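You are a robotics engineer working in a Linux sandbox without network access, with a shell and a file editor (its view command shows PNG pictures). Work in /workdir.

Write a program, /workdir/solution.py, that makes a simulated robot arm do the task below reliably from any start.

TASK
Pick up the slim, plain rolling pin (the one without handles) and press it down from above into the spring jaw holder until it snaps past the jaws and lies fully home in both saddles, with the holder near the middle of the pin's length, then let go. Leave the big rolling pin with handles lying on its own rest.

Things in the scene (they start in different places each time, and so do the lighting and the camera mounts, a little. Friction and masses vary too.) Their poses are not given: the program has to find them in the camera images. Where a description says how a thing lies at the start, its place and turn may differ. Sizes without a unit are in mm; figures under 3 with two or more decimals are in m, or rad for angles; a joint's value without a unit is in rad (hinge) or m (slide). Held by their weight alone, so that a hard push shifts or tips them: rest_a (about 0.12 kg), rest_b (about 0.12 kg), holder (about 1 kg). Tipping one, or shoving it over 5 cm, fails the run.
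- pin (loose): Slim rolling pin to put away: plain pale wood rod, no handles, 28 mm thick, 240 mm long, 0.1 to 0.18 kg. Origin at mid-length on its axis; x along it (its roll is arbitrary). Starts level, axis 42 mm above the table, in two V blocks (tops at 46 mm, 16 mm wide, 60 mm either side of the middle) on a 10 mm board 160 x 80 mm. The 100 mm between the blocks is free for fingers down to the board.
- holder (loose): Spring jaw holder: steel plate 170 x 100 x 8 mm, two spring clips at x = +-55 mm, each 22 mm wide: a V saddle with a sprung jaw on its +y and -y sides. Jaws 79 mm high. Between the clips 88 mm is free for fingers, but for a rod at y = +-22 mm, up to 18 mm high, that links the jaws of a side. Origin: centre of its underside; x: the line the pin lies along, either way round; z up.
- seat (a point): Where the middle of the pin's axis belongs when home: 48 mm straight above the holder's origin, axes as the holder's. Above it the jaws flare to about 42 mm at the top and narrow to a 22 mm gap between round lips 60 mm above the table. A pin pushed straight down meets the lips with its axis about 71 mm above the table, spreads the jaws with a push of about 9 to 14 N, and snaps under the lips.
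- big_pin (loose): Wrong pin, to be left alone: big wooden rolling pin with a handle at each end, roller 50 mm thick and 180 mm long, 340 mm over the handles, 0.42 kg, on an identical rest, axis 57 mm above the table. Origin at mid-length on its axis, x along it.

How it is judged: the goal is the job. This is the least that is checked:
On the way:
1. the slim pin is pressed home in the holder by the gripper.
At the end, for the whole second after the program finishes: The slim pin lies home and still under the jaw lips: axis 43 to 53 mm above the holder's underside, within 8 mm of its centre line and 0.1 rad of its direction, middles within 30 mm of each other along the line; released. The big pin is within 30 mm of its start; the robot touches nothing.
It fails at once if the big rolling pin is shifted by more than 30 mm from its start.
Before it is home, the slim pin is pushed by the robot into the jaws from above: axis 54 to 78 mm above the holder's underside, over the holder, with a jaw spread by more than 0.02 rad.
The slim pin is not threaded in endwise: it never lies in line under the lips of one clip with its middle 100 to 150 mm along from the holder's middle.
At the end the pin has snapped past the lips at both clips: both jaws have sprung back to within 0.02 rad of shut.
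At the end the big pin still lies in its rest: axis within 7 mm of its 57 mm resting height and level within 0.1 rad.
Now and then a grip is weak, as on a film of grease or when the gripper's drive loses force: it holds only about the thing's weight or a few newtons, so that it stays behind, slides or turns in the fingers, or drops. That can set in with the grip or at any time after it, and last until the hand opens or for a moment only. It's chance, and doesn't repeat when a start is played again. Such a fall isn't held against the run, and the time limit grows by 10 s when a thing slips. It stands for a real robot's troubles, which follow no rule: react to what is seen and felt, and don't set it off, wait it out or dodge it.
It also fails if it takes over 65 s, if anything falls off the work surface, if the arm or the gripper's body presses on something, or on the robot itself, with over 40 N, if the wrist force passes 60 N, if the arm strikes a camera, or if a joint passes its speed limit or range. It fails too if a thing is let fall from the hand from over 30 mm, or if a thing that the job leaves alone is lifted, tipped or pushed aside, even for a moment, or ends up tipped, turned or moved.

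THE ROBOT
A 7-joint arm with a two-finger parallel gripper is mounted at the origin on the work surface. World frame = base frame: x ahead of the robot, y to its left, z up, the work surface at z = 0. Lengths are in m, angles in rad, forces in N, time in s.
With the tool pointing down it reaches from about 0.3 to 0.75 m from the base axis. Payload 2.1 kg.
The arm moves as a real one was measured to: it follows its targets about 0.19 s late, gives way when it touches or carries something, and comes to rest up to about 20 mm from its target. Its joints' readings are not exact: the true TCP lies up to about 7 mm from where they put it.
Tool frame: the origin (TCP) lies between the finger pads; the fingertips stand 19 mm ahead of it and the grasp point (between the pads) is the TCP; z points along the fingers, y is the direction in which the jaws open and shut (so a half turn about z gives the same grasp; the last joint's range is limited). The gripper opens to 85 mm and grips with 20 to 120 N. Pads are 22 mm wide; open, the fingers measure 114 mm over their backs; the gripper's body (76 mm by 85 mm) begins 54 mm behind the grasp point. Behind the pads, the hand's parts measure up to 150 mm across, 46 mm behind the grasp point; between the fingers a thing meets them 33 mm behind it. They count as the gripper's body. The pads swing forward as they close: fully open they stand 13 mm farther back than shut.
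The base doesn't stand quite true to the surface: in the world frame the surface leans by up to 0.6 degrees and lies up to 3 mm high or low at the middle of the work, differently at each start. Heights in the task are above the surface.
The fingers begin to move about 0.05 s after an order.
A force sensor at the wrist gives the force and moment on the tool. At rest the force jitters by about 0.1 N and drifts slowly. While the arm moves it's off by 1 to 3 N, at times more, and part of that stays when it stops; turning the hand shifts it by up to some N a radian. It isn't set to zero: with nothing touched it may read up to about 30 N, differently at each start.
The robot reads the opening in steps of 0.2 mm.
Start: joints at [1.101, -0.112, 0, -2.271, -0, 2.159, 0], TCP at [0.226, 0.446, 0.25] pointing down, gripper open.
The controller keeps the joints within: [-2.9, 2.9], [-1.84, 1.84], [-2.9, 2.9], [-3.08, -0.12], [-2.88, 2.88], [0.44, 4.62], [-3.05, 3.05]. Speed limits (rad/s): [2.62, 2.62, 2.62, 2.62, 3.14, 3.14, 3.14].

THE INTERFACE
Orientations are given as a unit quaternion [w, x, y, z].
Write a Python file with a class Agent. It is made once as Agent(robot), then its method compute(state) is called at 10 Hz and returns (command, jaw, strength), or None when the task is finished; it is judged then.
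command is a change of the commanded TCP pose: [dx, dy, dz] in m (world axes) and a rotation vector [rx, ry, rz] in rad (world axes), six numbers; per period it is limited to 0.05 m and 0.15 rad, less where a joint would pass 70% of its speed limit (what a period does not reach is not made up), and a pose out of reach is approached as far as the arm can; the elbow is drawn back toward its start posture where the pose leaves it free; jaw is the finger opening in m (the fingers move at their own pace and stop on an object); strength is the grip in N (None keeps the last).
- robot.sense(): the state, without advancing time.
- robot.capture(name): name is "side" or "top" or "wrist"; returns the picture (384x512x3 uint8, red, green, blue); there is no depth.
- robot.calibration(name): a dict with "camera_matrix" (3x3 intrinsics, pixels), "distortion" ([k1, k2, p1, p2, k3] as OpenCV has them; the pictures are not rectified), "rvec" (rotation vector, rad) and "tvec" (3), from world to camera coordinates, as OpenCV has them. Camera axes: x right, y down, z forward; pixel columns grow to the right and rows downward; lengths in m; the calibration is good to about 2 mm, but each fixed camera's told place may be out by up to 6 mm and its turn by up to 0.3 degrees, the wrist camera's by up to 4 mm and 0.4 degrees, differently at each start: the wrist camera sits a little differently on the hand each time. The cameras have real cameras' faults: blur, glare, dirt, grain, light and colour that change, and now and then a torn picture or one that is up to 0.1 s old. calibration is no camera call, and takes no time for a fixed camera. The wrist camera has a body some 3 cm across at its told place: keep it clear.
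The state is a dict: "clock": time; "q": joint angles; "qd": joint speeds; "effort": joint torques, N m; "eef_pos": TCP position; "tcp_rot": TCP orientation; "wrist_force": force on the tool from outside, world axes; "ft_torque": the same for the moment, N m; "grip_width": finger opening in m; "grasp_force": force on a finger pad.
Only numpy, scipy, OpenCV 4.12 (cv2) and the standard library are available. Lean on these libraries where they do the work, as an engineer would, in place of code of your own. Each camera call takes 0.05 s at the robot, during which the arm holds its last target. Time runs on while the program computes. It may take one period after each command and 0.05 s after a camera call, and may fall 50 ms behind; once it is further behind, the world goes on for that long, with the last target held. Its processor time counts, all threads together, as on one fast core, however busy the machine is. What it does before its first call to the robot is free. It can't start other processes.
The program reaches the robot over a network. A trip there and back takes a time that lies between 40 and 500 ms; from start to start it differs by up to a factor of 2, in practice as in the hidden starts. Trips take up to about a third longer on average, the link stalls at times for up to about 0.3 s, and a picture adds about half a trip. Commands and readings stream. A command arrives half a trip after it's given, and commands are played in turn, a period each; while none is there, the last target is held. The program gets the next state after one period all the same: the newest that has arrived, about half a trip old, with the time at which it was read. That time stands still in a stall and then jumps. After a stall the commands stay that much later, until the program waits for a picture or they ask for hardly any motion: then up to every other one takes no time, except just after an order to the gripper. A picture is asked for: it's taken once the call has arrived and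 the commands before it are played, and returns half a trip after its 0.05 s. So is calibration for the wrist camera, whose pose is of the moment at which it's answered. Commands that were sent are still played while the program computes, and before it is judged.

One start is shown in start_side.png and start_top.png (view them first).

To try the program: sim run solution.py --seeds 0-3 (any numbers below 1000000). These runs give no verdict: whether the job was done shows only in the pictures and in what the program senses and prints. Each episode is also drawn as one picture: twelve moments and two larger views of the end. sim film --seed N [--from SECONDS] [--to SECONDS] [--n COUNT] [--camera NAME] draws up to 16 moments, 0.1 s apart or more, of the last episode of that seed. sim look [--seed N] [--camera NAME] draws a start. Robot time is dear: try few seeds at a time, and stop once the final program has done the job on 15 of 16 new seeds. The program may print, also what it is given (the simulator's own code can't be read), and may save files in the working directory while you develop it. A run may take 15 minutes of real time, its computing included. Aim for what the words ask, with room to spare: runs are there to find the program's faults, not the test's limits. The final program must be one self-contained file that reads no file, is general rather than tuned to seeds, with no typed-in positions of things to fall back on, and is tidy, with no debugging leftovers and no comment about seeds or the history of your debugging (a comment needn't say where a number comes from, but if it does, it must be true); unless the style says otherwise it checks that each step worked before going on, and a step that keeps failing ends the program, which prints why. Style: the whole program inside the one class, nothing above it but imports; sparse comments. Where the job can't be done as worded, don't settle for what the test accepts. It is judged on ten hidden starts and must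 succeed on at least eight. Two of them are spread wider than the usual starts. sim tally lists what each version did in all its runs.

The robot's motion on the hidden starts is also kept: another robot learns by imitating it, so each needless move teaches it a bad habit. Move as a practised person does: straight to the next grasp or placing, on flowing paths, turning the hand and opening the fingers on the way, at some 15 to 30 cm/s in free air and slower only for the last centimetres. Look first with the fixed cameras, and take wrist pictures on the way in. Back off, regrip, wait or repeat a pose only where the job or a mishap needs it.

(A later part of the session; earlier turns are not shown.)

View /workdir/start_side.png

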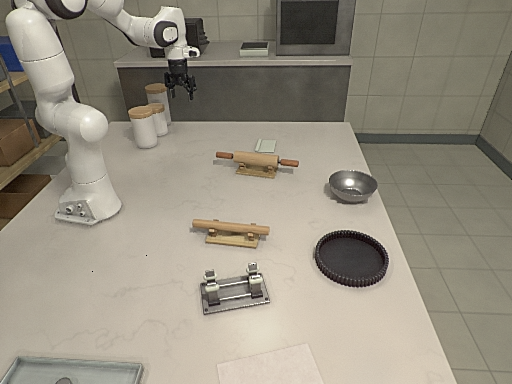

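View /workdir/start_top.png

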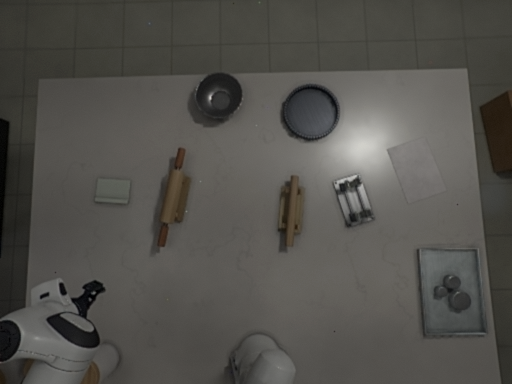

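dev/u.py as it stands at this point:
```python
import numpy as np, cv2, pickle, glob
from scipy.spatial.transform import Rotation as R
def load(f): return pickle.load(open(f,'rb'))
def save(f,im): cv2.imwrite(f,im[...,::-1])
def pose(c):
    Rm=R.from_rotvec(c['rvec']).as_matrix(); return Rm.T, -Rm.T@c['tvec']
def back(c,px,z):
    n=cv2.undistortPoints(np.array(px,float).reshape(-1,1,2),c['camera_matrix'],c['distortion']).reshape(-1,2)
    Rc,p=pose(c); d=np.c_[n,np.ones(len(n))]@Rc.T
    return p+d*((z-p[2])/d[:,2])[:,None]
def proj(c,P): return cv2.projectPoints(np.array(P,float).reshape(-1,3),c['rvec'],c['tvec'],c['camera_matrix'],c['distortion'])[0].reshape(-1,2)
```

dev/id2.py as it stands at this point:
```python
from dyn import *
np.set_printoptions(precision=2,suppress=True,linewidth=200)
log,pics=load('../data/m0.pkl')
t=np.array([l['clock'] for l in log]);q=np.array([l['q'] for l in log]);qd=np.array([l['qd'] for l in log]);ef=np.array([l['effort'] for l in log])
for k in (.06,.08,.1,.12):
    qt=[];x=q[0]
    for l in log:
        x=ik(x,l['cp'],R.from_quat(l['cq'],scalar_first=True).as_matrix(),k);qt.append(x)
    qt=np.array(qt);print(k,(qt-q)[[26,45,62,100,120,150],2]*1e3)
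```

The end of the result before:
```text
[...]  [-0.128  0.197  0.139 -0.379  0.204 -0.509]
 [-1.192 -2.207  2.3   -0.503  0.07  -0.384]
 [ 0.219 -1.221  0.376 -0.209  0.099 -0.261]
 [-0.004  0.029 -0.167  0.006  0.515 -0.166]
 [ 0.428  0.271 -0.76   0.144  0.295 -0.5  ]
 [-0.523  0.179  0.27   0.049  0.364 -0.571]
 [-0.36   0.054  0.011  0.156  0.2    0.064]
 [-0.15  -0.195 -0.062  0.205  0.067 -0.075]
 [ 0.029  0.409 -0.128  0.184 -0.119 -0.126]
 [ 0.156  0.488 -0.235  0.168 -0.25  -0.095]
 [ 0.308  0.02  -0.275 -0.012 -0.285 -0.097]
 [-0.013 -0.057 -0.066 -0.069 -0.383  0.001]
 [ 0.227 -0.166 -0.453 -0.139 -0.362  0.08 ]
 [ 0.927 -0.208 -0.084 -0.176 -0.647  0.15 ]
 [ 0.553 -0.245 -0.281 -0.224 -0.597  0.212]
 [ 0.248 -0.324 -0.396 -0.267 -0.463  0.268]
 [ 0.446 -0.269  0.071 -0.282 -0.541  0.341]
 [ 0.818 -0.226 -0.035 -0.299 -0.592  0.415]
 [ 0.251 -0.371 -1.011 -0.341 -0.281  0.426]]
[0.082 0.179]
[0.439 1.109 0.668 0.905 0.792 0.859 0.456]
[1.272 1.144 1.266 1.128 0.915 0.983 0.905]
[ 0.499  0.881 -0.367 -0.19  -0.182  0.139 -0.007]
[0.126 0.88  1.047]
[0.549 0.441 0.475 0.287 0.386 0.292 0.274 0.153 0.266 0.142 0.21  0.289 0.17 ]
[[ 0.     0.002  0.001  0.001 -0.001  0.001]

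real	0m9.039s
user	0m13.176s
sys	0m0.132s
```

```bash
cd /workdir/dev; cat > vis.py <<'E'
import cv2
import numpy as np
from scipy import fft
from scipy.optimize import least_squares
from scipy.spatial.transform import Rotation


class Agent:
    RADIUS, HALF = 0.014, 0.12
    REST_Z, SEAT_Z, LIP_Z = 0.042, 0.048, 0.071
    CELL, MAP_ORIGIN, MAP_SHAPE = 0.004, np.array([0.13, -0.64]), (200, 320)
    YAWS = np.linspace(-np.pi / 2, np.pi / 2, 48, endpoint=False)

    def __init__(self, robot):
        cv2.setNumThreads(1)
        self.robot = robot
        self.rng = np.random.default_rng(0)
        self.templates = self.make_templates()

    # Outlines: rows of [point, tangent] in the thing's frame. A pose is [x, y, z, yaw, pitch].

    @staticmethod
    def line(a, b, step=0.006):
        a, b = np.array(a, float), np.array(b, float)
        length = np.linalg.norm(b - a)
        n = max(2, round(length / step))
        return np.c_[a + np.outer((np.arange(n) + 0.5) / n, b - a), np.tile((b - a) / length, (n, 1))]

    @staticmethod
    def arc(centre, u, v, radius, angles):
        c, s = np.cos(angles)[:, None], np.sin(angles)[:, None]
        return np.c_[centre + radius * (c * u + s * v), c * v - s * u]

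    def holder_outline(self, eye=None):
        ex, ey, _ = np.eye(3)
        quarter = np.vstack([
            self.line((0, 0.05, 0.008), (0.083, 0.05, 0.008)),
            self.line((0.085, 0, 0.008), (0.085, 0.048, 0.008), 0.005),
            self.arc((0.078, 0.043, 0.01), ex, ey, 0.004, np.arange(8) * np.pi / 4),
            self.line((0, 0.0195, 0.014), (0.036, 0.0195, 0.014), 0.012),
            self.line((0, 0.026, 0.014), (0.036, 0.026, 0.014), 0.012),
            self.line((0.041, 0.033, 0.019), (0.069, 0.033, 0.019)),
            self.line((0.045, 0.0247, 0.078), (0.065, 0.0247, 0.078)),
            self.arc((0.065, 0.019, 0.06), ex, ey, 0.008, np.linspace(-1.2, 1.2, 4)),
            self.arc((0.045, 0.019, 0.06), -ex, ey, 0.008, np.linspace(-1.2, 1.2, 4))])
        return np.vstack([quarter * np.tile((sx, sy, 1), 2) for sx in (1, -1) for sy in (1, -1)])

    def pin_outline(self, eye):
        ex, r, half = np.eye(3)[0], self.RADIUS, self.HALF
        distance = np.hypot(eye[1], eye[2])
        up = np.r_[0, eye[1:]] / distance
        side = np.cross(up, ex)
        parts = []
        for s in (1, -1):
            rim = r * (up * r / distance + s * side * np.sqrt(1 - (r / distance) ** 2))
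            parts.append(self.line(rim + s * (half - 0.003) * ex, rim - s * (half - 0.003) * ex, 0.005))
            facing = -1 if s * eye[0] > half else 1
            parts.append(self.arc(s * half * ex, facing * up, s * side, r, np.linspace(-0.9, 0.9, 10)))
        return np.vstack(parts)

    @staticmethod
    def fingertip(width):
        return 0.019 - 0.0567 + np.sqrt(0.057 ** 2 - (width / 2 - 0.0055) ** 2)

    def pad_outline(self, width):
        y, z = width / 2, self.fingertip(width)
        pad = np.vstack([
            self.line((-0.011, y + 0.001, z), (-0.011, y + 0.006, z), 0.001),
            self.line((-0.008, y, z), (0.008, y, z), 0.002),
            self.line((0.011, y, z - 0.003), (0.011, y, z - 0.03), 0.003),
            self.line((-0.011, y + 0.0072, z - 0.001), (-0.011, y + 0.0072, z - 0.025), 0.003)])
        return np.vstack([pad, pad * (1, -1, 1, 1, -1, 1)])

    # Pictures

    @staticmethod
    def make_view(picture, calibration):
        """Edge and wood-colour maps of an undistorted picture, with the camera's pose."""
        matrix = calibration["camera_matrix"]
        picture = cv2.undistort(picture, matrix, calibration["distortion"])
        log = cv2.GaussianBlur(cv2.log(picture.astype(np.float32) + 20), (0, 0), 0.7)
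        gx, gy = (cv2.Sobel(log, cv2.CV_32F, *d, scale=0.125) for d in ((1, 0), (0, 1)))
        mean, warm = np.float32([[1, 1, 1]]) / 3, np.float32([[1, 0, -1]])
        xx, yy, xy = (cv2.transform(g, mean) for g in (gx * gx, gy * gy, gx * gy))
        wx, wy = cv2.transform(gx, warm), cv2.transform(gy, warm)
        edge, hue = xx + yy + 0.05 ** 2, cv2.sqrt(wx * wx + wy * wy + 0.03 ** 2)
        rot = Rotation.from_rotvec(calibration["rvec"]).as_matrix().T
        return {"matrix": matrix, "rot": rot, "eye": -rot @ calibration["tvec"], "gx": gx, "gy": gy,
                "warmth": cv2.transform(log, warm), "clear": np.ones(picture.shape[:2], np.float32),
                "field": cv2.merge([(xx - yy) / edge, 2 * xy / edge, wx / hue, wy / hue])}

    @staticmethod
    def project(view, points):
        p = (points - view["eye"]) @ (view["rot"] @ view["matrix"].T)
        return p[..., :2] / np.maximum(p[..., 2:], 1e-3)

    @staticmethod
    def sample(image, pixels, interpolation=cv2.INTER_LINEAR):
        return cv2.remap(image, np.ascontiguousarray(pixels, np.float32), None, interpolation)

    @staticmethod
    def turn(pose):
        return Rotation.from_euler("ZY", pose[..., 3:]).as_matrix()

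    def place(self, points, pose):
        return points @ np.swapaxes(self.turn(pose), -1, -2) + pose[..., None, :3]

    def trace(self, view, outline, pose):
        """Pixels of an outline and its normals there, which for the pin point inward."""
        edges = outline((view["eye"] - pose[:3]) @ self.turn(pose))
        pixels = self.project(view, self.place(edges[:, :3], pose))
        along = self.project(view, self.place(edges[:, :3] + 1e-4 * edges[:, 3:], pose)) - pixels
        along /= np.linalg.norm(along, axis=1, keepdims=True)
        return edges[:, :3], pixels, np.c_[along[:, 1], -along[:, 0]]

    def fit(self, view, outline, guess, spread, wooden=False, tries=1500):
        """The pose within guess +- spread whose outline lies on the picture's edges, and the share that does."""
        guess, spread = np.array(guess, float), np.array(spread, float)
        points, pixels, normals = self.trace(view, outline, guess)
        nx, ny = normals.T
        weights = np.c_[nx * nx - ny * ny, 2 * nx * ny, wooden * nx, wooden * ny].astype(np.float32)
        field = view["field"] * view["clear"][..., None]
        best = guess[None]
        for count, keep, scale, blur in ((tries, 24, 1, 2.5), (480, 12, 0.2, 1.5), (360, 6, 0.08, 1), (180, 1, 0.04, 0)):
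            poses = best[np.arange(count) % len(best)] + scale * spread * self.rng.uniform(-1, 1, (count, 5))
            poses = np.clip(np.vstack([best, poses]), guess - spread, guess + spread)
            found = self.sample(cv2.GaussianBlur(field, (0, 0), blur) if blur else field,
                                self.project(view, self.place(points, poses)))
            best = poses[np.argsort(-np.einsum("ijk,jk->i", found, weights))[:keep]]
        pose = best[0]
        for reach in (3, 2, 1.5):
            points, pixels, normals = self.trace(view, outline, pose)
            steps = np.arange(-reach, reach + 0.1, 0.25)
            probe = pixels[:, None] + normals[:, None] * steps[:, None]
            slope = (self.sample(view["gx"], probe, cv2.INTER_CUBIC) * normals[:, :1, None]
                     + self.sample(view["gy"], probe, cv2.INTER_CUBIC) * normals[:, 1:, None])
            strength = np.linalg.norm(slope, axis=2)
            peak = strength.argmax(axis=1)
            seen = self.sample(view["clear"], probe).min(axis=1) > 0.9
            height = strength.max(axis=1)
            weight = seen * (peak > 0) * (peak < len(steps) - 1) * height / (height + 0.06)
            targets = pixels + normals * steps[peak, None]

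            def misfit(u):
                moved = self.project(view, self.place(points, guess + u * spread))
                return np.r_[weight * np.sum((moved - targets) * normals, axis=1), u]

            u = least_squares(misfit, (pose - guess) / np.maximum(spread, 1e-9), loss="soft_l1", f_scale=0.4,
                              max_nfev=6).x
            pose = guess + u * spread
        hits = (weight > 0.35) & (np.abs(steps[peak]) <= 1)
        return pose, hits.sum() / max(seen.sum(), 25)

    # Search of the whole table with the fixed cameras

    def make_templates(self):
        """Spectra of each thing's bird's-eye template at every yaw."""
        rows, columns = (fft.fftfreq(n, 1 / n) * self.CELL for n in self.MAP_SHAPE)
        gx, gy = np.meshgrid(rows, columns, indexing="ij")
        templates = {"pin": [], "big_pin": [], "holder": []}
        for yaw in self.YAWS:
            x, y = np.abs(gx * np.cos(yaw) + gy * np.sin(yaw)), np.abs(gy * np.cos(yaw) - gx * np.sin(yaw))

            def box(x0, x1, y0, y1):
                inside = (np.clip(0.5 + np.minimum(x - x0 if x0 else 1, x1 - x) / self.CELL, 0, 1)
                          * np.clip(0.5 + np.minimum(y - y0 if y0 else 1, y1 - y) / self.CELL, 0, 1))
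                return inside / inside.sum()

            pin = (0.4 * box(0, 0.085, 0, 0.012) + 0.6 * box(0.085, 0.12, 0, 0.012)
                   - 0.6 * box(0.085, 0.125, 0.018, 0.034) - 0.6 * box(0.122, 0.15, 0, 0.014))
            big = (0.5 * box(0, 0.09, 0, 0.024) + 0.5 * box(0.1, 0.17, 0, 0.01)
                   - 0.5 * box(0.1, 0.17, 0.018, 0.034) - 0.3 * box(0.173, 0.2, 0, 0.012))
            lengthwise = (0.4 * box(0, 0.085, 0.047, 0.053) + 0.3 * box(0, 0.04, 0.016, 0.028)
                          - 0.3 * box(0.082, 0.088, 0, 0.05))
            busy = 0.5 * box(0.04, 0.075, 0, 0.035) - 0.25 * box(0, 0.1, 0.062, 0.075) - 0.25 * box(0.097, 0.11, 0, 0.06)
            templates["pin"].append([pin])
            templates["big_pin"].append([big])
            templates["holder"].append([-box(0, 0.085, 0, 0.05), -np.cos(2 * yaw) * lengthwise,
                                        -np.sin(2 * yaw) * lengthwise, busy])
        return {name: fft.rfft2(np.float32(layers)) for name, layers in templates.items()}

    def birds_eye(self, view, z):
        """Wood, edge direction and edge strength as they would be on a level plane at height z."""
        cells = np.moveaxis(np.indices(self.MAP_SHAPE), 0, 2) * self.CELL + self.MAP_ORIGIN
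        pixels = self.project(view, np.dstack([cells, np.full(self.MAP_SHAPE, z)]))
        warmth = self.sample(view["warmth"], pixels)
        coarse = np.uint8(np.clip(cv2.resize(warmth, None, fx=0.25, fy=0.25) * 100 + 100, 0, 255))
        table = (cv2.resize(cv2.medianBlur(coarse, 21), warmth.shape[::-1]) - np.float32(100)) / 100
        wood = np.clip((warmth - table - 0.08) / 0.25, 0, 1)
        gx, gy = (self.sample(view[g], pixels) for g in ("gx", "gy"))
        dx, dy = (np.float32(d / np.linalg.norm(d, axis=2, keepdims=True)) for d in np.gradient(pixels, axis=(0, 1)))
        a, b = (gx * d[..., :1] + gy * d[..., 1:] for d in (dx, dy))
        aa, bb, ab = (cv2.transform(g, np.float32([[1, 1, 1]]) / 3) for g in (a * a, b * b, a * b))
        norm = aa + bb + 0.04 ** 2
        return np.array([wood, (aa - bb) / norm, 2 * ab / norm, (aa + bb) / norm])

    def search(self, views, name, z):
        """The best level pose of a thing whose outline is at height z, and its score."""
        template = self.templates[name]
        maps = np.mean([self.birds_eye(view, z) for view in views], axis=0)[:template.shape[1]]
        scores = fft.irfft2((template * fft.rfft2(maps)).sum(axis=1))[:, 30:-30, 20:-20]
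        k, i, j = np.unravel_index(scores.argmax(), scores.shape)
        self.dbg=(maps,scores)
        return np.r_[self.MAP_ORIGIN + self.CELL * np.array([i + 30, j + 20]), z, self.YAWS[k], 0], scores[k, i, j]
E
cat > t1.py <<'E'
from u import *
import time,sys
from vis import Agent
np.set_printoptions(precision=3,suppress=True,linewidth=200)
t=time.process_time();A=Agent(None);print(time.process_time()-t)
def draw(im,v,ol,p,k=3,col=(0,255,0)):
    _,px,n=A.trace(v,ol,p)
    for a,b in zip(px,n):
        c=((a+.5)*k-.5); cv2.circle(im,tuple(np.int32(c*8)),6,col,-1,cv2.LINE_AA,3)
def second():
    s=A.dbg[1].max(0);i,j=np.unravel_index(s.argmax(),s.shape);s=s.copy();s[max(i-15,0):i+15,max(j-15,0):j+15]=-9;return s.max()
out=[]
for f in sorted(glob.glob('../data/p_*')):
    d=load(f);t=time.process_time()
    V=[A.make_view(d[n][0],d[n+'_cal']) for n in('top','side')];t1=time.process_time()
    p,sp=A.search(V,'pin',.042);s2=second();h,sh=A.search(V,'holder',.008);s3=second();b,sb=A.search(V,'big_pin',.057);s4=second();t2=time.process_time()
    h[2]=0
    p2,qp=A.fit(V[0],A.pin_outline,p,[.015,.015,0,.08,0],True,300);h2,qh=A.fit(V[0],A.holder_outline,h,[.015,.015,0,.1,0],False,300);t3=time.process_time()
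    print(f[8:15],'pin',p[[0,1,3]],(p2-p)[[0,1,3]],'%.2f/%.2f %.2f'%(sp,s2,qp),'hol',h[[0,1,3]],(h2-h)[[0,1,3]],'%.2f/%.2f %.2f  big %.2f/%.2f'%(sh,s3,qh,sb,s4),'t %.3f %.3f %.3f'%(t1-t,t2-t1,t3-t2))
    c=d['top_cal'];im=cv2.undistort(d['top'][0],c['camera_matrix'],c['distortion']);im=np.uint8(np.clip(im*(170/np.median(im[100:300,100:400])),0,255));im=cv2.resize(im,None,fx=3,fy=3,interpolation=cv2.INTER_CUBIC)
    draw(im,V[0],A.pin_outline,p2);draw(im,V[0],A.holder_outline,h2,col=(255,0,0))
    cr=[]
    for q in(p2,h2):
        u,v=np.int32(A.project(V[0],q[:3])*3);cr.append(im[v-140:v+140,u-110:u+110])
    out.append(np.hstack(cr))
save('../pics/a.png',np.vstack([np.hstack(out[i:i+4]) for i in range(0,16,4)]))
E
python3 t1.py
```

View /workdir/pics/a.png

```text
0.806609801
p_06318 pin [ 0.442  0.02  -0.262] [0.007 0.02  0.01 ] 0.80/0.55 0.56 hol [ 0.554  0.184 -0.196] [0.001 0.002 0.014] 0.82/0.37 0.66  big 0.92/0.48 t 0.028 0.174 0.059
p_0_111 pin [ 0.554  0.12  -0.131] [0.001 0.008 0.054] 0.72/0.63 0.76 hol [ 0.59  -0.08   0.262] [0.    0.    0.009] 0.71/0.37 0.78  big 0.88/0.46 t 0.018 0.183 0.076
p_1_111 pin [0.542 0.028 0.   ] [ 0.004  0.008 -0.   ] 0.62/0.60 0.65 hol [ 0.586  0.224 -0.262] [-0.    -0.002 -0.012] 0.71/0.41 0.64  big 0.93/0.47 t 0.017 0.172 0.056
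p_4f048 pin [ 0.526  0.344 -0.262] [-0.007 -0.    -0.028] 0.69/0.46 0.68 hol [ 0.402 -0.316 -0.262] [-0.005  0.003 -0.028] 0.56/0.29 0.61  big 0.78/0.47 t 0.013 0.166 0.062
p_4f7bb pin [ 0.622  0.304 -0.065] [ 0.002  0.003 -0.005] 0.69/0.56 0.75 hol [ 0.494 -0.08   0.196] [-0.     0.01   0.025] 0.70/0.37 0.69  big 0.82/0.44 t 0.018 0.185 0.072
p_78b43 pin [ 0.446 -0.044  0.393] [ 0.005 -0.011  0.127] 0.86/0.51 0.39 hol [ 0.586  0.324 -0.131] [-0.001  0.    -0.029] 0.54/0.38 0.72  big 0.93/0.54 t 0.013 0.152 0.059
p_89f3a pin [0.594 0.076 0.524] [ 0.    -0.005  0.089] 0.74/0.41 0.55 hol [ 0.526  0.28  -0.196] [ 0.003  0.002 -0.015] 0.80/0.38 0.67  big 0.79/0.56 t 0.015 0.140 0.058
p_93e19 pin [0.398 0.348 0.393] [-0.007  0.016  0.056] 0.75/0.54 0.47 hol [ 0.538 -0.176  0.131] [-0.003  0.007  0.037] 0.78/0.35 0.73  big 0.90/0.50 t 0.013 0.142 0.060
p_ba9e5 pin [ 0.638  0.156 -0.065] [-0.004  0.003 -0.01 ] 0.80/0.55 0.83 hol [0.418 0.072 0.   ] [-0.004  0.004  0.058] 0.72/0.34 0.80  big 0.95/0.47 t 0.018 0.187 0.065
p_c8c1c pin [ 0.522 -0.008  0.262] [ 0.012 -0.017  0.012] 0.79/0.62 0.63 hol [0.57  0.14  0.196] [ 0.004  0.003 -0.021] 0.70/0.42 0.70  big 0.91/0.46 t 0.015 0.176 0.057
p_ea0e6 pin [ 0.466 -0.084 -0.131] [-0.    -0.019 -0.019] 0.79/0.56 0.74 hol [ 0.642  0.248 -0.196] [0.003 0.008 0.057] 0.66/0.41 0.69  big 0.92/0.47 t 0.014 0.140 0.059
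p_f4abb pin [ 0.534 -0.292  0.131] [ 0.001 -0.007 -0.012] 0.84/0.47 0.70 hol [ 0.47   0.312 -0.065] [-0.     0.004 -0.004] 0.87/0.39 0.81  big 0.88/0.56 t 0.019 0.162 0.058
p_f5006 pin [ 0.598  0.096 -0.196] [-0.009 -0.021  0.024] 0.83/0.48 0.62 hol [ 0.626 -0.224 -0.262] [-0.002 -0.001  0.018] 0.84/0.39 0.79  big 0.87/0.50 t 0.014 0.137 0.057
p_f6de4 pin [ 0.522  0.256 -0.131] [ 0.001  0.016 -0.025] 0.55/0.54 0.50 hol [ 0.542 -0.348 -0.262] [-0.005  0.005 -0.009] 0.74/0.32 0.70  big 0.85/0.48 t 0.014 0.152 0.082
p_fb7a1 pin [ 0.566 -0.076 -0.131] [-0.001  0.001 -0.031] 0.80/0.49 0.78 hol [ 0.57  -0.324 -0.262] [-0.004  0.004  0.008] 0.70/0.30 0.72  big 0.87/0.46 t 0.014 0.153 0.061
p_fcf1d pin [ 0.554 -0.324 -0.262] [ 0.002 -0.014  0.021] 0.85/0.49 0.54 hol [ 0.494  0.332 -0.131] [ 0.001 -0.001  0.026] 0.79/0.31 0.69  big 0.85/0.47 t 0.014 0.139 0.057
```

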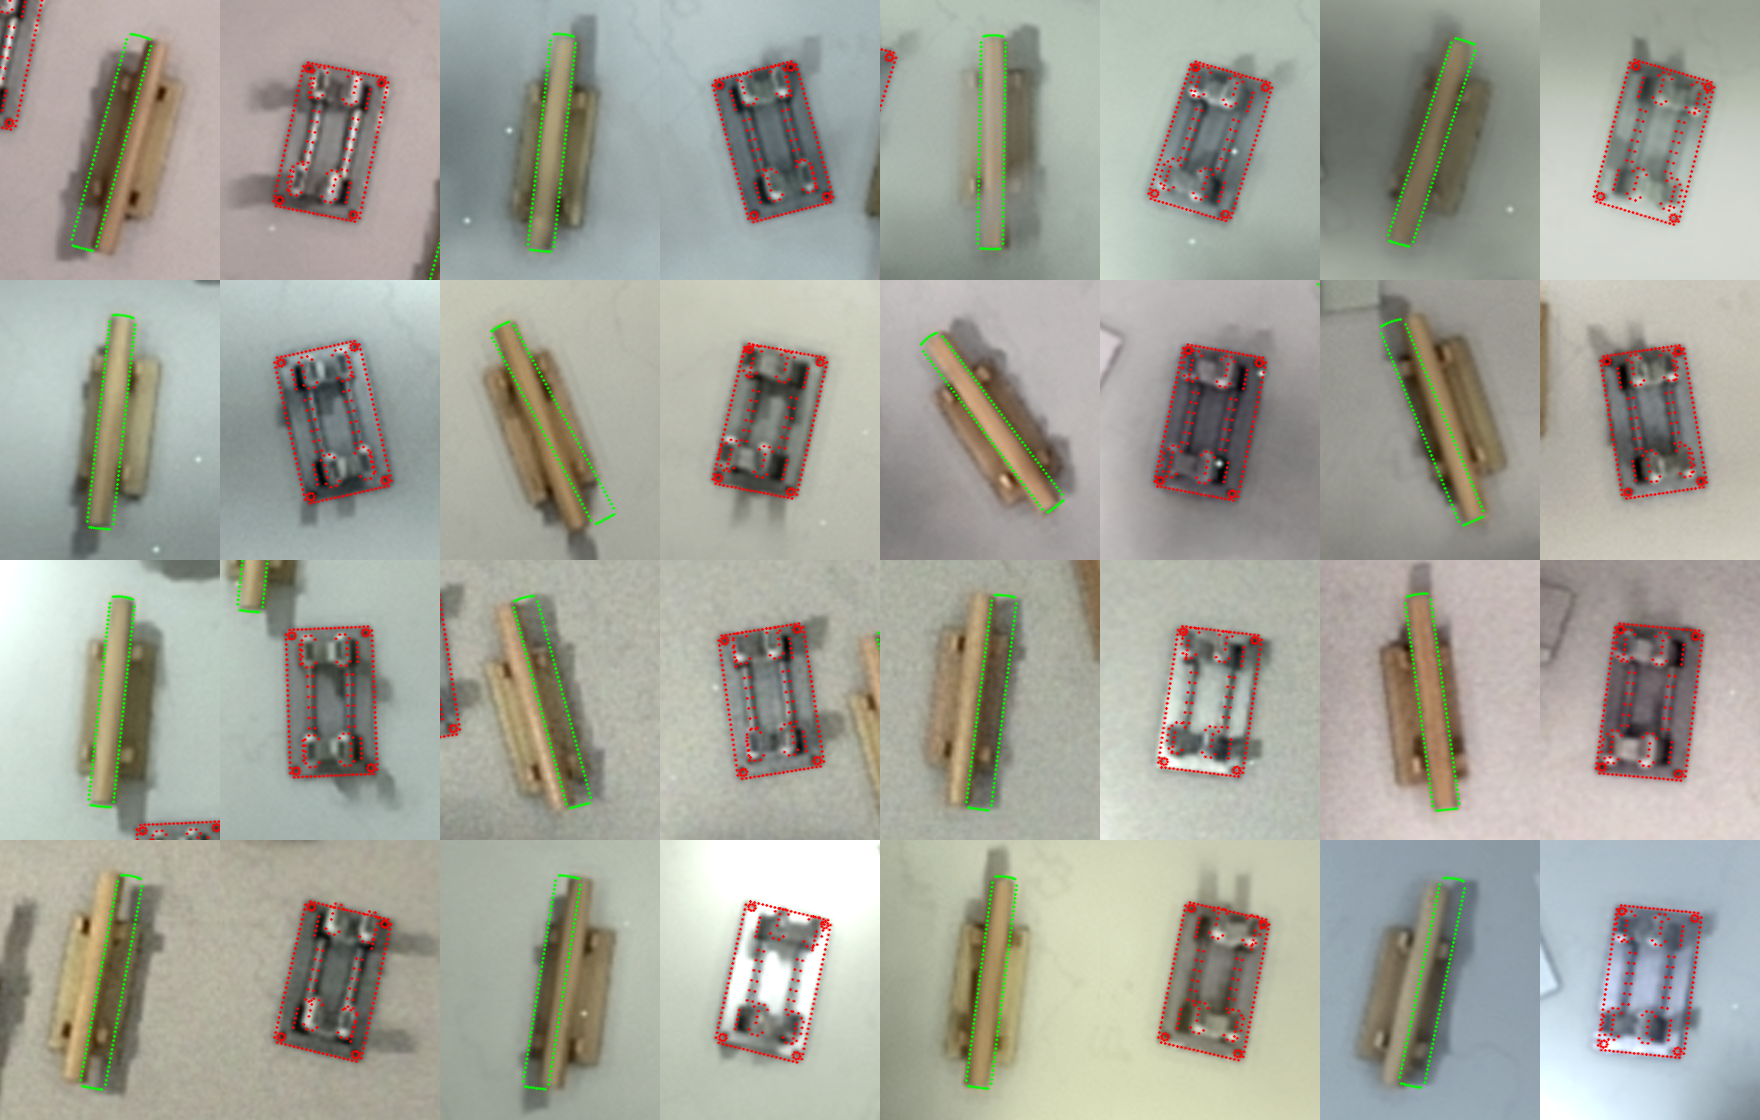

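```bash
cd /workdir/dev; python3 - <<'E'
s=open('vis.py').read()
i=s.index('    def search(')
s=s[:i]+'''    def search(self, maps, name, z, avoid=None):
        """The level pose at which a thing's template fits the maps best, and its score."""
        template = self.templates[name]
        scores = fft.irfft2((template * fft.rfft2(maps[:template.shape[1]])).sum(axis=1))
        allowed = self.reachable.copy()
        if avoid is not None:
            local = np.abs((self.cells - avoid[:2]) @ self.turn(avoid)[:2, :2])
            allowed &= (local[..., 0] > 0.2) | (local[..., 1] > 0.04)
        k, i, j = np.unravel_index((scores * allowed).argmax(), scores.shape)
        self.dbg=(maps,scores*allowed)
        near = np.take(scores[:, i - 2:i + 3, j - 2:j + 3], range(k - 2, k + 3), axis=0, mode="wrap")
        dk, di, dj = np.array(ndimage.center_of_mass(np.maximum(near - 0.9 * scores[k, i, j], 0))) - 2
        yaw = self.YAWS[k] + dk * np.pi / len(self.YAWS)
        return np.r_[self.cells[i, j] + self.CELL * np.array([di, dj]), z, yaw, 0], scores[k, i, j]
'''
s=s.replace('from scipy import fft','from scipy import fft, ndimage')
s=s.replace('''        cells = np.moveaxis(np.indices(self.MAP_SHAPE), 0, 2) * self.CELL + self.MAP_ORIGIN
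        pixels = self.project(view, np.dstack([cells,''','''        pixels = self.project(view, np.dstack([self.cells,''')
s=s.replace('''        self.templates = self''','''        self.cells = np.moveaxis(np.indices(self.MAP_SHAPE), 0, 2) * self.CELL + self.MAP_ORIGIN
        self.reachable = (np.abs(np.linalg.norm(self.cells, axis=2) - 0.55) < 0.27) & (self.cells[..., 0] > 0.2) & (np.abs(self.cells[..., 1]) < 0.58)
        self.templates = self''')
open('vis.py','w').write(s)
s=open('t1.py').read()
s=s.replace("p,sp=A.search(V,'pin',.042);s2=second();h,sh=A.search(V,'holder',.008);s3=second();b,sb=A.search(V,'big_pin',.057);s4=second()",
"M=lambda z:np.mean([A.birds_eye(v,z) for v in V],0);m=M(.042);b,sb=A.search(M(.057),'big_pin',.057);s4=second();p,sp=A.search(m,'pin',.042,b);s2=second();h,sh=A.search(M(.008),'holder',0);s3=second()")
s=s.replace("p2,qp=A.fit(V[0],A.pin_outline,p,[.015,.015,0,.08,0],True,300)","p2,qp=p,0")
open('t1.py','w').write(s)
E
python3 t1.py; cat > t2.py <<'E'
from u import *
import time,sys
from vis import Agent
np.set_printoptions(precision=4,suppress=True,linewidth=200)
A=Agent(None)
def draw(im,v,ol,p,k=2,col=(0,255,0)):
    _,px,n=A.trace(v,ol,p)
    for a,b in zip(px,n):
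        c=((a+.5)*k-.5); cv2.circle(im,tuple(np.int32(c*8)),8,col,-1,cv2.LINE_AA,3)
log,pics=load('../data/m0.pkl')
w=[p for p in pics if p['name']=='wrist'];out=[]
for i,p in enumerate(w):
    c=p['cal'];v=A.make_view(p['im'],c);st=p['b']
    im=cv2.resize(cv2.undistort(p['im'],c['camera_matrix'],c['distortion']),None,fx=2,fy=2,interpolation=cv2.INTER_CUBIC)
    Rt=R.from_quat(st['tcp_rot'],scalar_first=True).as_matrix();vt=dict(v,rot=Rt.T@v['rot'],eye=Rt.T@(v['eye']-st['eef_pos']))
    ol=lambda e:A.pad_outline(st['grip_width'])
    t=time.process_time();f,q=A.fit(vt,ol,np.zeros(5),[.006,.006,.006,0,0],False,400);print(i,'pad',f,q,time.process_time()-t);draw(im,vt,ol,f,col=(0,0,255))
    if i in(1,2,3):
        for r in range(3):
            t=time.process_time();h,q=A.fit(v,A.holder_outline,np.r_[.586,.223,0,-.26,0]+A.rng.uniform(-1,1,5)*[.01,.01,0,.04,0],[.022,.022,.012,.07,0]);print('  hol',h,q,time.process_time()-t)
        draw(im,v,A.holder_outline,h)
    if i in(1,4,5):
        for r in range(3):
            h,q=A.fit(v,A.pin_outline,np.r_[.546,.03,.042,0,0]+A.rng.uniform(-1,1,5)*[.01,.01,0,.04,0],[.022,.022,.012,.1,0],True);print('  pin',h,q)
        draw(im,v,A.pin_outline,h)
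    out.append(im)
save('../pics/b.png',np.vstack([np.hstack(out[2:4]),np.hstack(out[4:6])]))
E
python3 t2.py
```

View /workdir/pics/a.png

View /workdir/pics/b.png

```text
0.5632245
p_06318 pin [ 0.442  0.019 -0.241] [0. 0. 0.] 0.80/0.38 0.00 hol [ 0.554  0.186 -0.18 ] [ 0.002  0.001 -0.005] 0.82/0.37 0.66  big 0.92/0.48 t 0.020 0.162 0.035
p_0_111 pin [ 0.556  0.121 -0.114] [0. 0. 0.] 0.72/0.38 0.00 hol [ 0.592 -0.083  0.248] [-0.002  0.003  0.022] 0.71/0.37 0.78  big 0.88/0.46 t 0.018 0.147 0.034
p_1_111 pin [0.542 0.029 0.018] [0. 0. 0.] 0.62/0.33 0.00 hol [ 0.584  0.221 -0.265] [ 0.002  0.001 -0.009] 0.71/0.41 0.64  big 0.93/0.47 t 0.014 0.173 0.044
p_4f048 pin [ 0.524  0.346 -0.265] [0. 0. 0.] 0.69/0.32 0.00 hol [ 0.402 -0.316 -0.289] [-0.005  0.003 -0.003] 0.56/0.29 0.60  big 0.78/0.47 t 0.016 0.178 0.041
p_4f7bb pin [ 0.623  0.304 -0.093] [0. 0. 0.] 0.69/0.35 0.00 hol [ 0.492 -0.079  0.207] [0.001 0.009 0.014] 0.70/0.38 0.70  big 0.82/0.44 t 0.016 0.162 0.033
p_78b43 pin [ 0.446 -0.042  0.383] [0. 0. 0.] 0.86/0.37 0.00 hol [ 0.584  0.323 -0.151] [ 0.001  0.001 -0.009] 0.54/0.38 0.71  big 0.93/0.54 t 0.014 0.150 0.033
p_89f3a pin [0.595 0.074 0.55 ] [0. 0. 0.] 0.74/0.31 0.00 hol [ 0.528  0.28  -0.204] [ 0.001  0.002 -0.009] 0.80/0.38 0.68  big 0.79/0.56 t 0.013 0.178 0.048
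p_93e19 pin [0.397 0.348 0.364] [0. 0. 0.] 0.75/0.36 0.00 hol [ 0.536 -0.174  0.155] [-0.001  0.005  0.013] 0.78/0.35 0.72  big 0.90/0.50 t 0.017 0.203 0.049
p_ba9e5 pin [ 0.637  0.155 -0.049] [0. 0. 0.] 0.80/0.38 0.00 hol [0.417 0.073 0.03 ] [-0.003  0.003  0.028] 0.72/0.34 0.80  big 0.95/0.47 t 0.016 0.232 0.049
p_c8c1c pin [ 0.523 -0.01   0.294] [0. 0. 0.] 0.79/0.33 0.00 hol [0.572 0.139 0.161] [0.002 0.004 0.012] 0.70/0.42 0.70  big 0.91/0.46 t 0.017 0.200 0.045
p_ea0e6 pin [ 0.464 -0.083 -0.159] [0. 0. 0.] 0.79/0.31 0.00 hol [ 0.643  0.249 -0.171] [0.002 0.007 0.034] 0.66/0.41 0.69  big 0.92/0.47 t 0.017 0.188 0.047
p_f4abb pin [ 0.534 -0.293  0.11 ] [0. 0. 0.] 0.84/0.31 0.00 hol [ 0.47   0.314 -0.062] [-0.001  0.002 -0.007] 0.87/0.39 0.81  big 0.88/0.56 t 0.017 0.199 0.048
p_f5006 pin [ 0.596  0.096 -0.172] [0. 0. 0.] 0.83/0.34 0.00 hol [ 0.625 -0.226 -0.234] [-0.001  0.001 -0.01 ] 0.84/0.39 0.79  big 0.87/0.50 t 0.018 0.203 0.047
p_f6de4 pin [ 0.522  0.255 -0.134] [0. 0. 0.] 0.55/0.36 0.00 hol [ 0.542 -0.351 -0.273] [-0.004  0.007  0.002] 0.74/0.32 0.72  big 0.85/0.48 t 0.017 0.182 0.034
p_fb7a1 pin [ 0.565 -0.075 -0.157] [0. 0. 0.] 0.80/0.36 0.00 hol [ 0.568 -0.325 -0.257] [-0.002  0.005  0.002] 0.70/0.30 0.72  big 0.87/0.46 t 0.014 0.160 0.034
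p_fcf1d pin [ 0.553 -0.323 -0.262] [0. 0. 0.] 0.85/0.32 0.00 hol [ 0.493  0.332 -0.134] [ 0.002 -0.     0.029] 0.79/0.31 0.69  big 0.85/0.47 t 0.013 0.155 0.033
0 pad [ 0.0021 -0.0011 -0.0041  0.      0.    ] 0.7166666666666667 0.023453430999999858
1 pad [ 0.0021 -0.0013 -0.0041  0.      0.    ] 0.7 0.02069969099999991
  hol [ 0.5908  0.219   0.0052 -0.3154  0.    ] 0.7222222222222222 0.05189068699999999
  hol [ 0.5908  0.219   0.0052 -0.3151  0.    ] 0.7268518518518519 0.04751002300000007
  hol [ 0.5907  0.219   0.0053 -0.3157  0.    ] 0.7268518518518519 0.04917542000000008
  pin [ 0.551   0.0237  0.0422 -0.0042  0.    ] 0.8584905660377359
  pin [ 0.5478  0.0271  0.047  -0.0027  0.    ] 0.8761904761904762
  pin [ 0.5478  0.0271  0.047  -0.0025  0.    ] 0.8761904761904762
2 pad [ 0.0022 -0.0011 -0.0036  0.      0.    ] 0.8 0.020522254000000073
  hol [ 0.5912  0.2194  0.0035 -0.3077  0.    ] 0.6712962962962963 0.04896137900000008
  hol [ 0.5912  0.2194  0.0035 -0.3079  0.    ] 0.6805555555555556 0.04901239200000007
  hol [ 0.5912  0.2193  0.0037 -0.308   0.    ] 0.6712962962962963 0.04892749200000002
3 pad [ 0.0022 -0.001  -0.0035  0.      0.    ] 0.6666666666666666 0.03440994900000005
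  hol [ 0.59    0.221   0.0036 -0.3094  0.    ] 0.5972222222222222 0.060128084999999665
  hol [ 0.59    0.2212  0.0033 -0.3081  0.    ] 0.6203703703703703 0.04850821000000005
  hol [ 0.59    0.2211  0.0036 -0.3096  0.    ] 0.5879629629629629 0.05094184000000013
4 pad [ 0.0023 -0.001  -0.0037  0.      0.    ] 0.7166666666666667 0.01977223299999986
  pin [0.551  0.0267 0.0453 0.0064 0.    ] 0.9912280701754386
  pin [0.551  0.0267 0.0453 0.0063 0.    ] 0.9912280701754386
  pin [0.551  0.0267 0.0453 0.0063 0.    ] 0.9912280701754386
5 pad [ 0.0022 -0.001  -0.0036  0.      0.    ] 0.7666666666666667 0.022098795000000226
  pin [0.55   0.0281 0.0432 0.0081 0.    ] 0.9210526315789473
  pin [0.5501 0.0281 0.0433 0.0081 0.    ] 0.9473684210526315
  pin [0.5504 0.028  0.0449 0.008  0.    ] 0.9736842105263158
6 pad [-0.0034 -0.0028 -0.0147  0.      0.    ] 0.4666666666666667 0.02069862899999997
```

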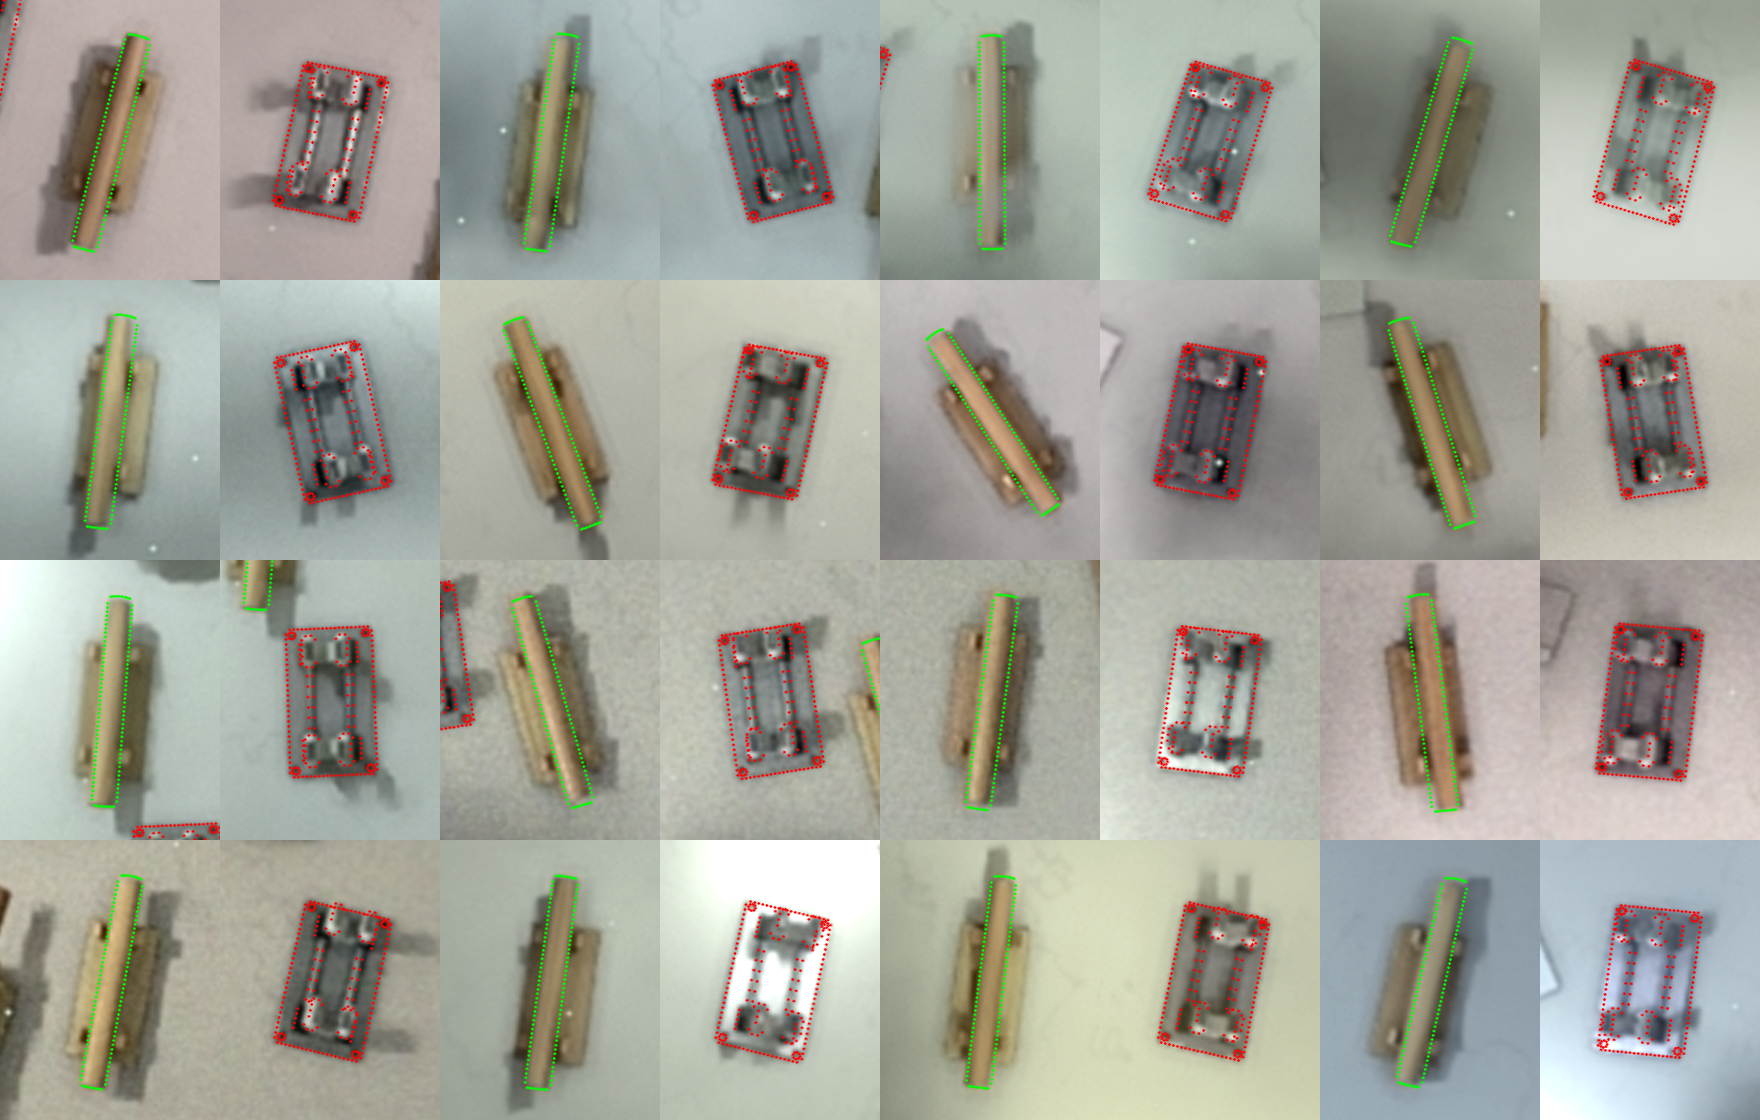

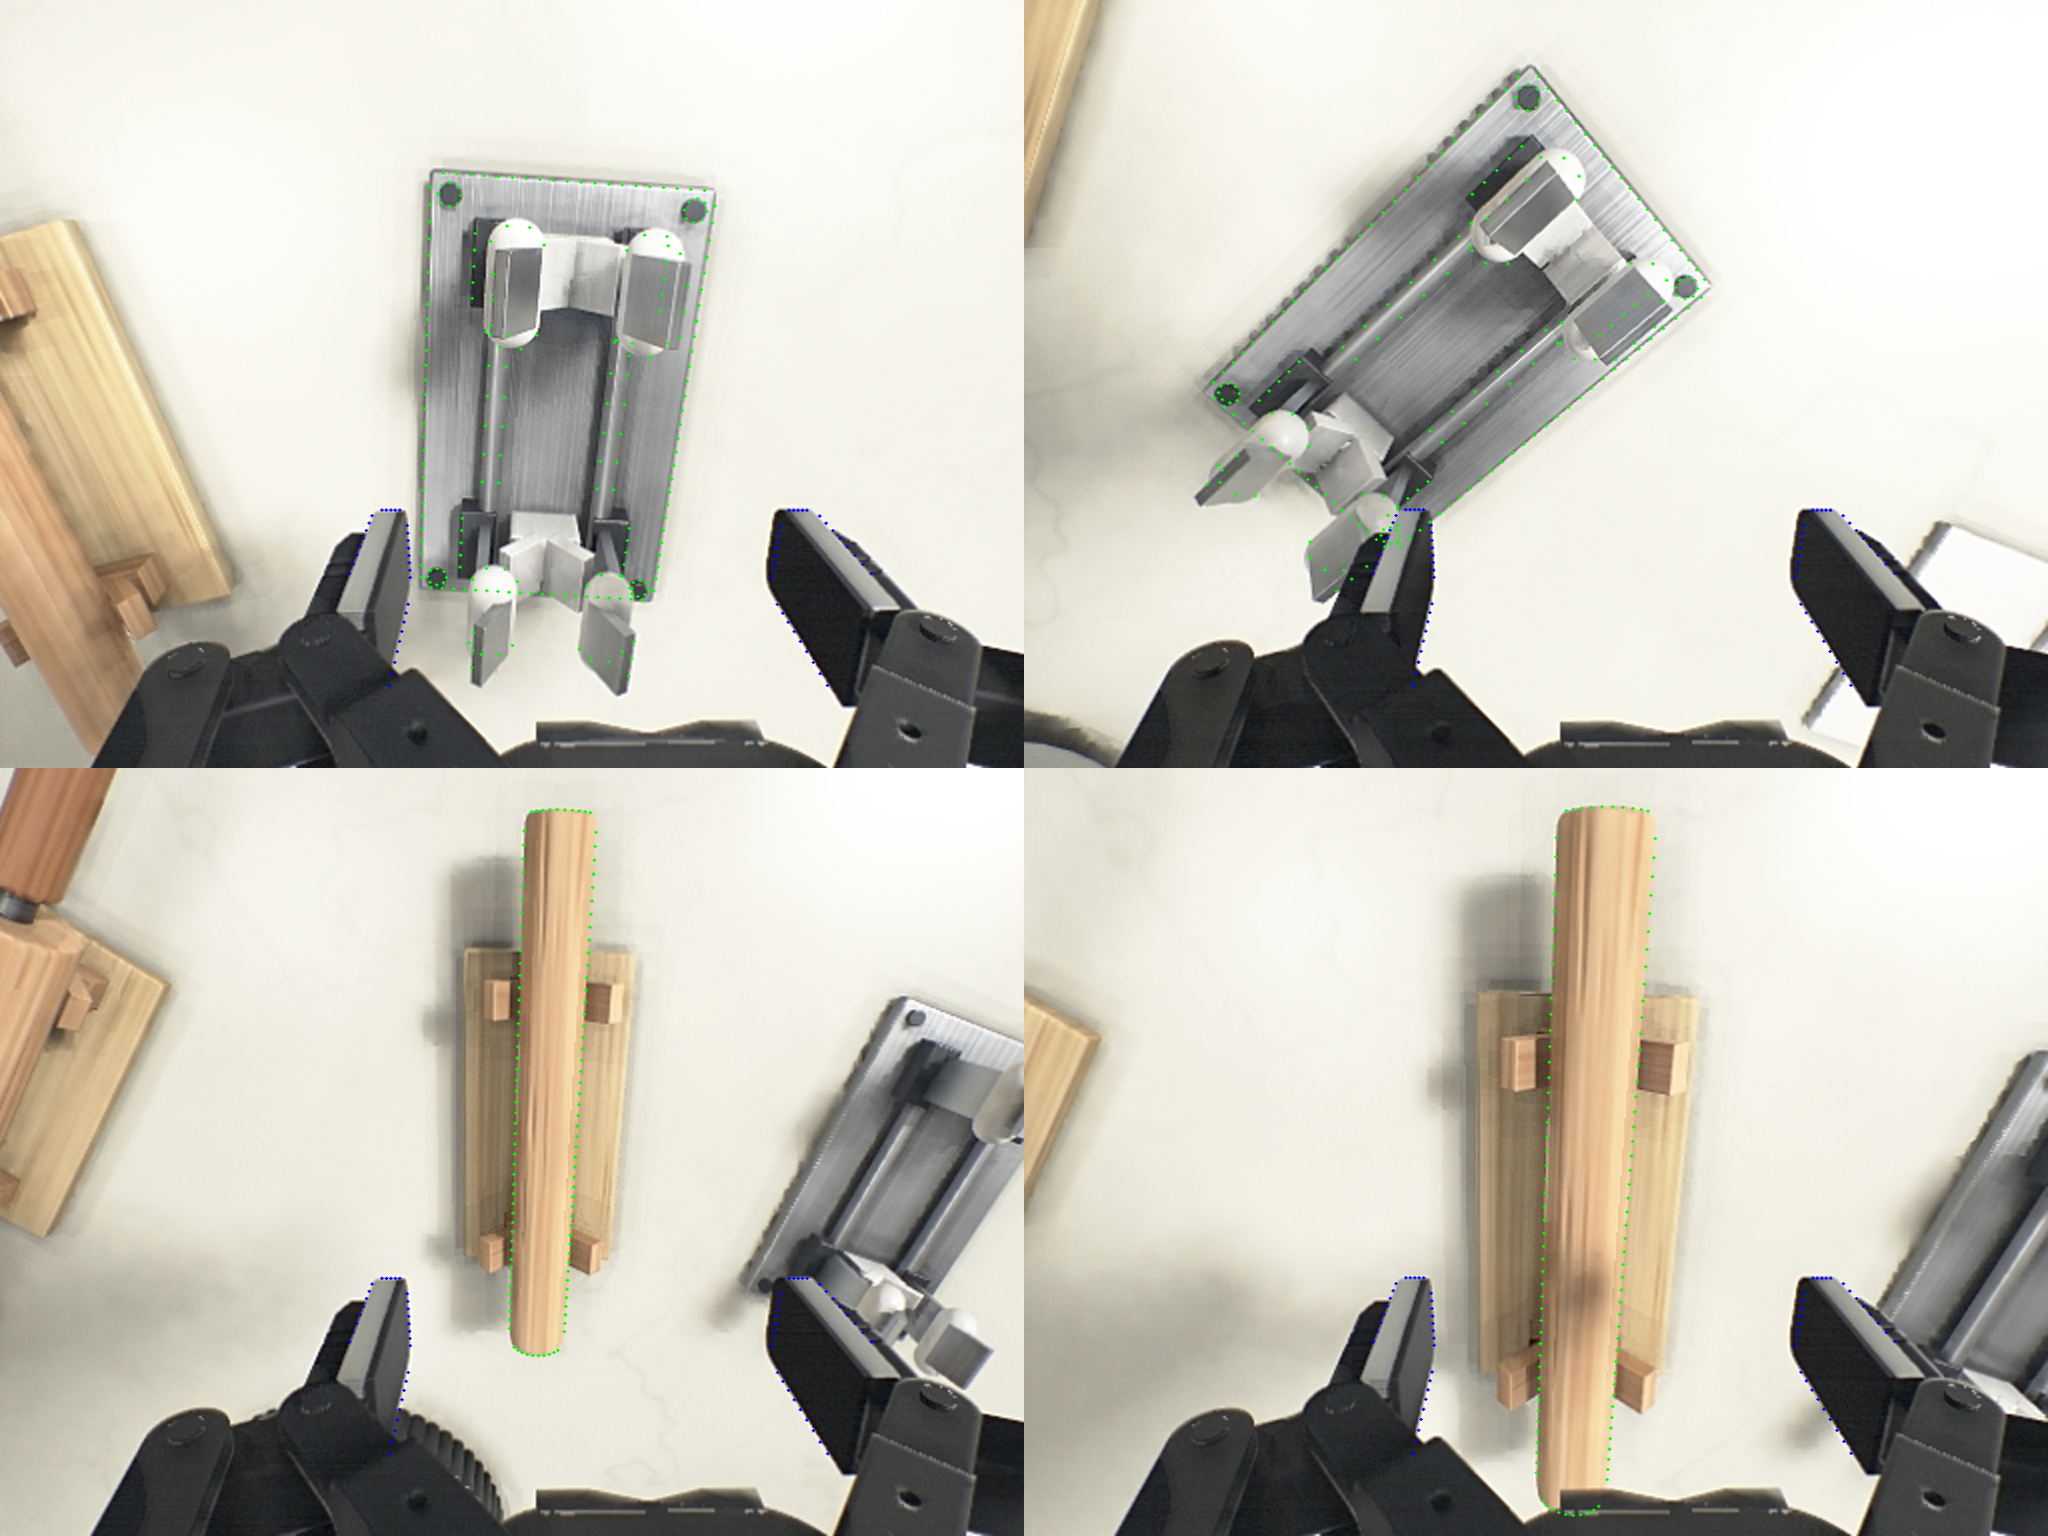

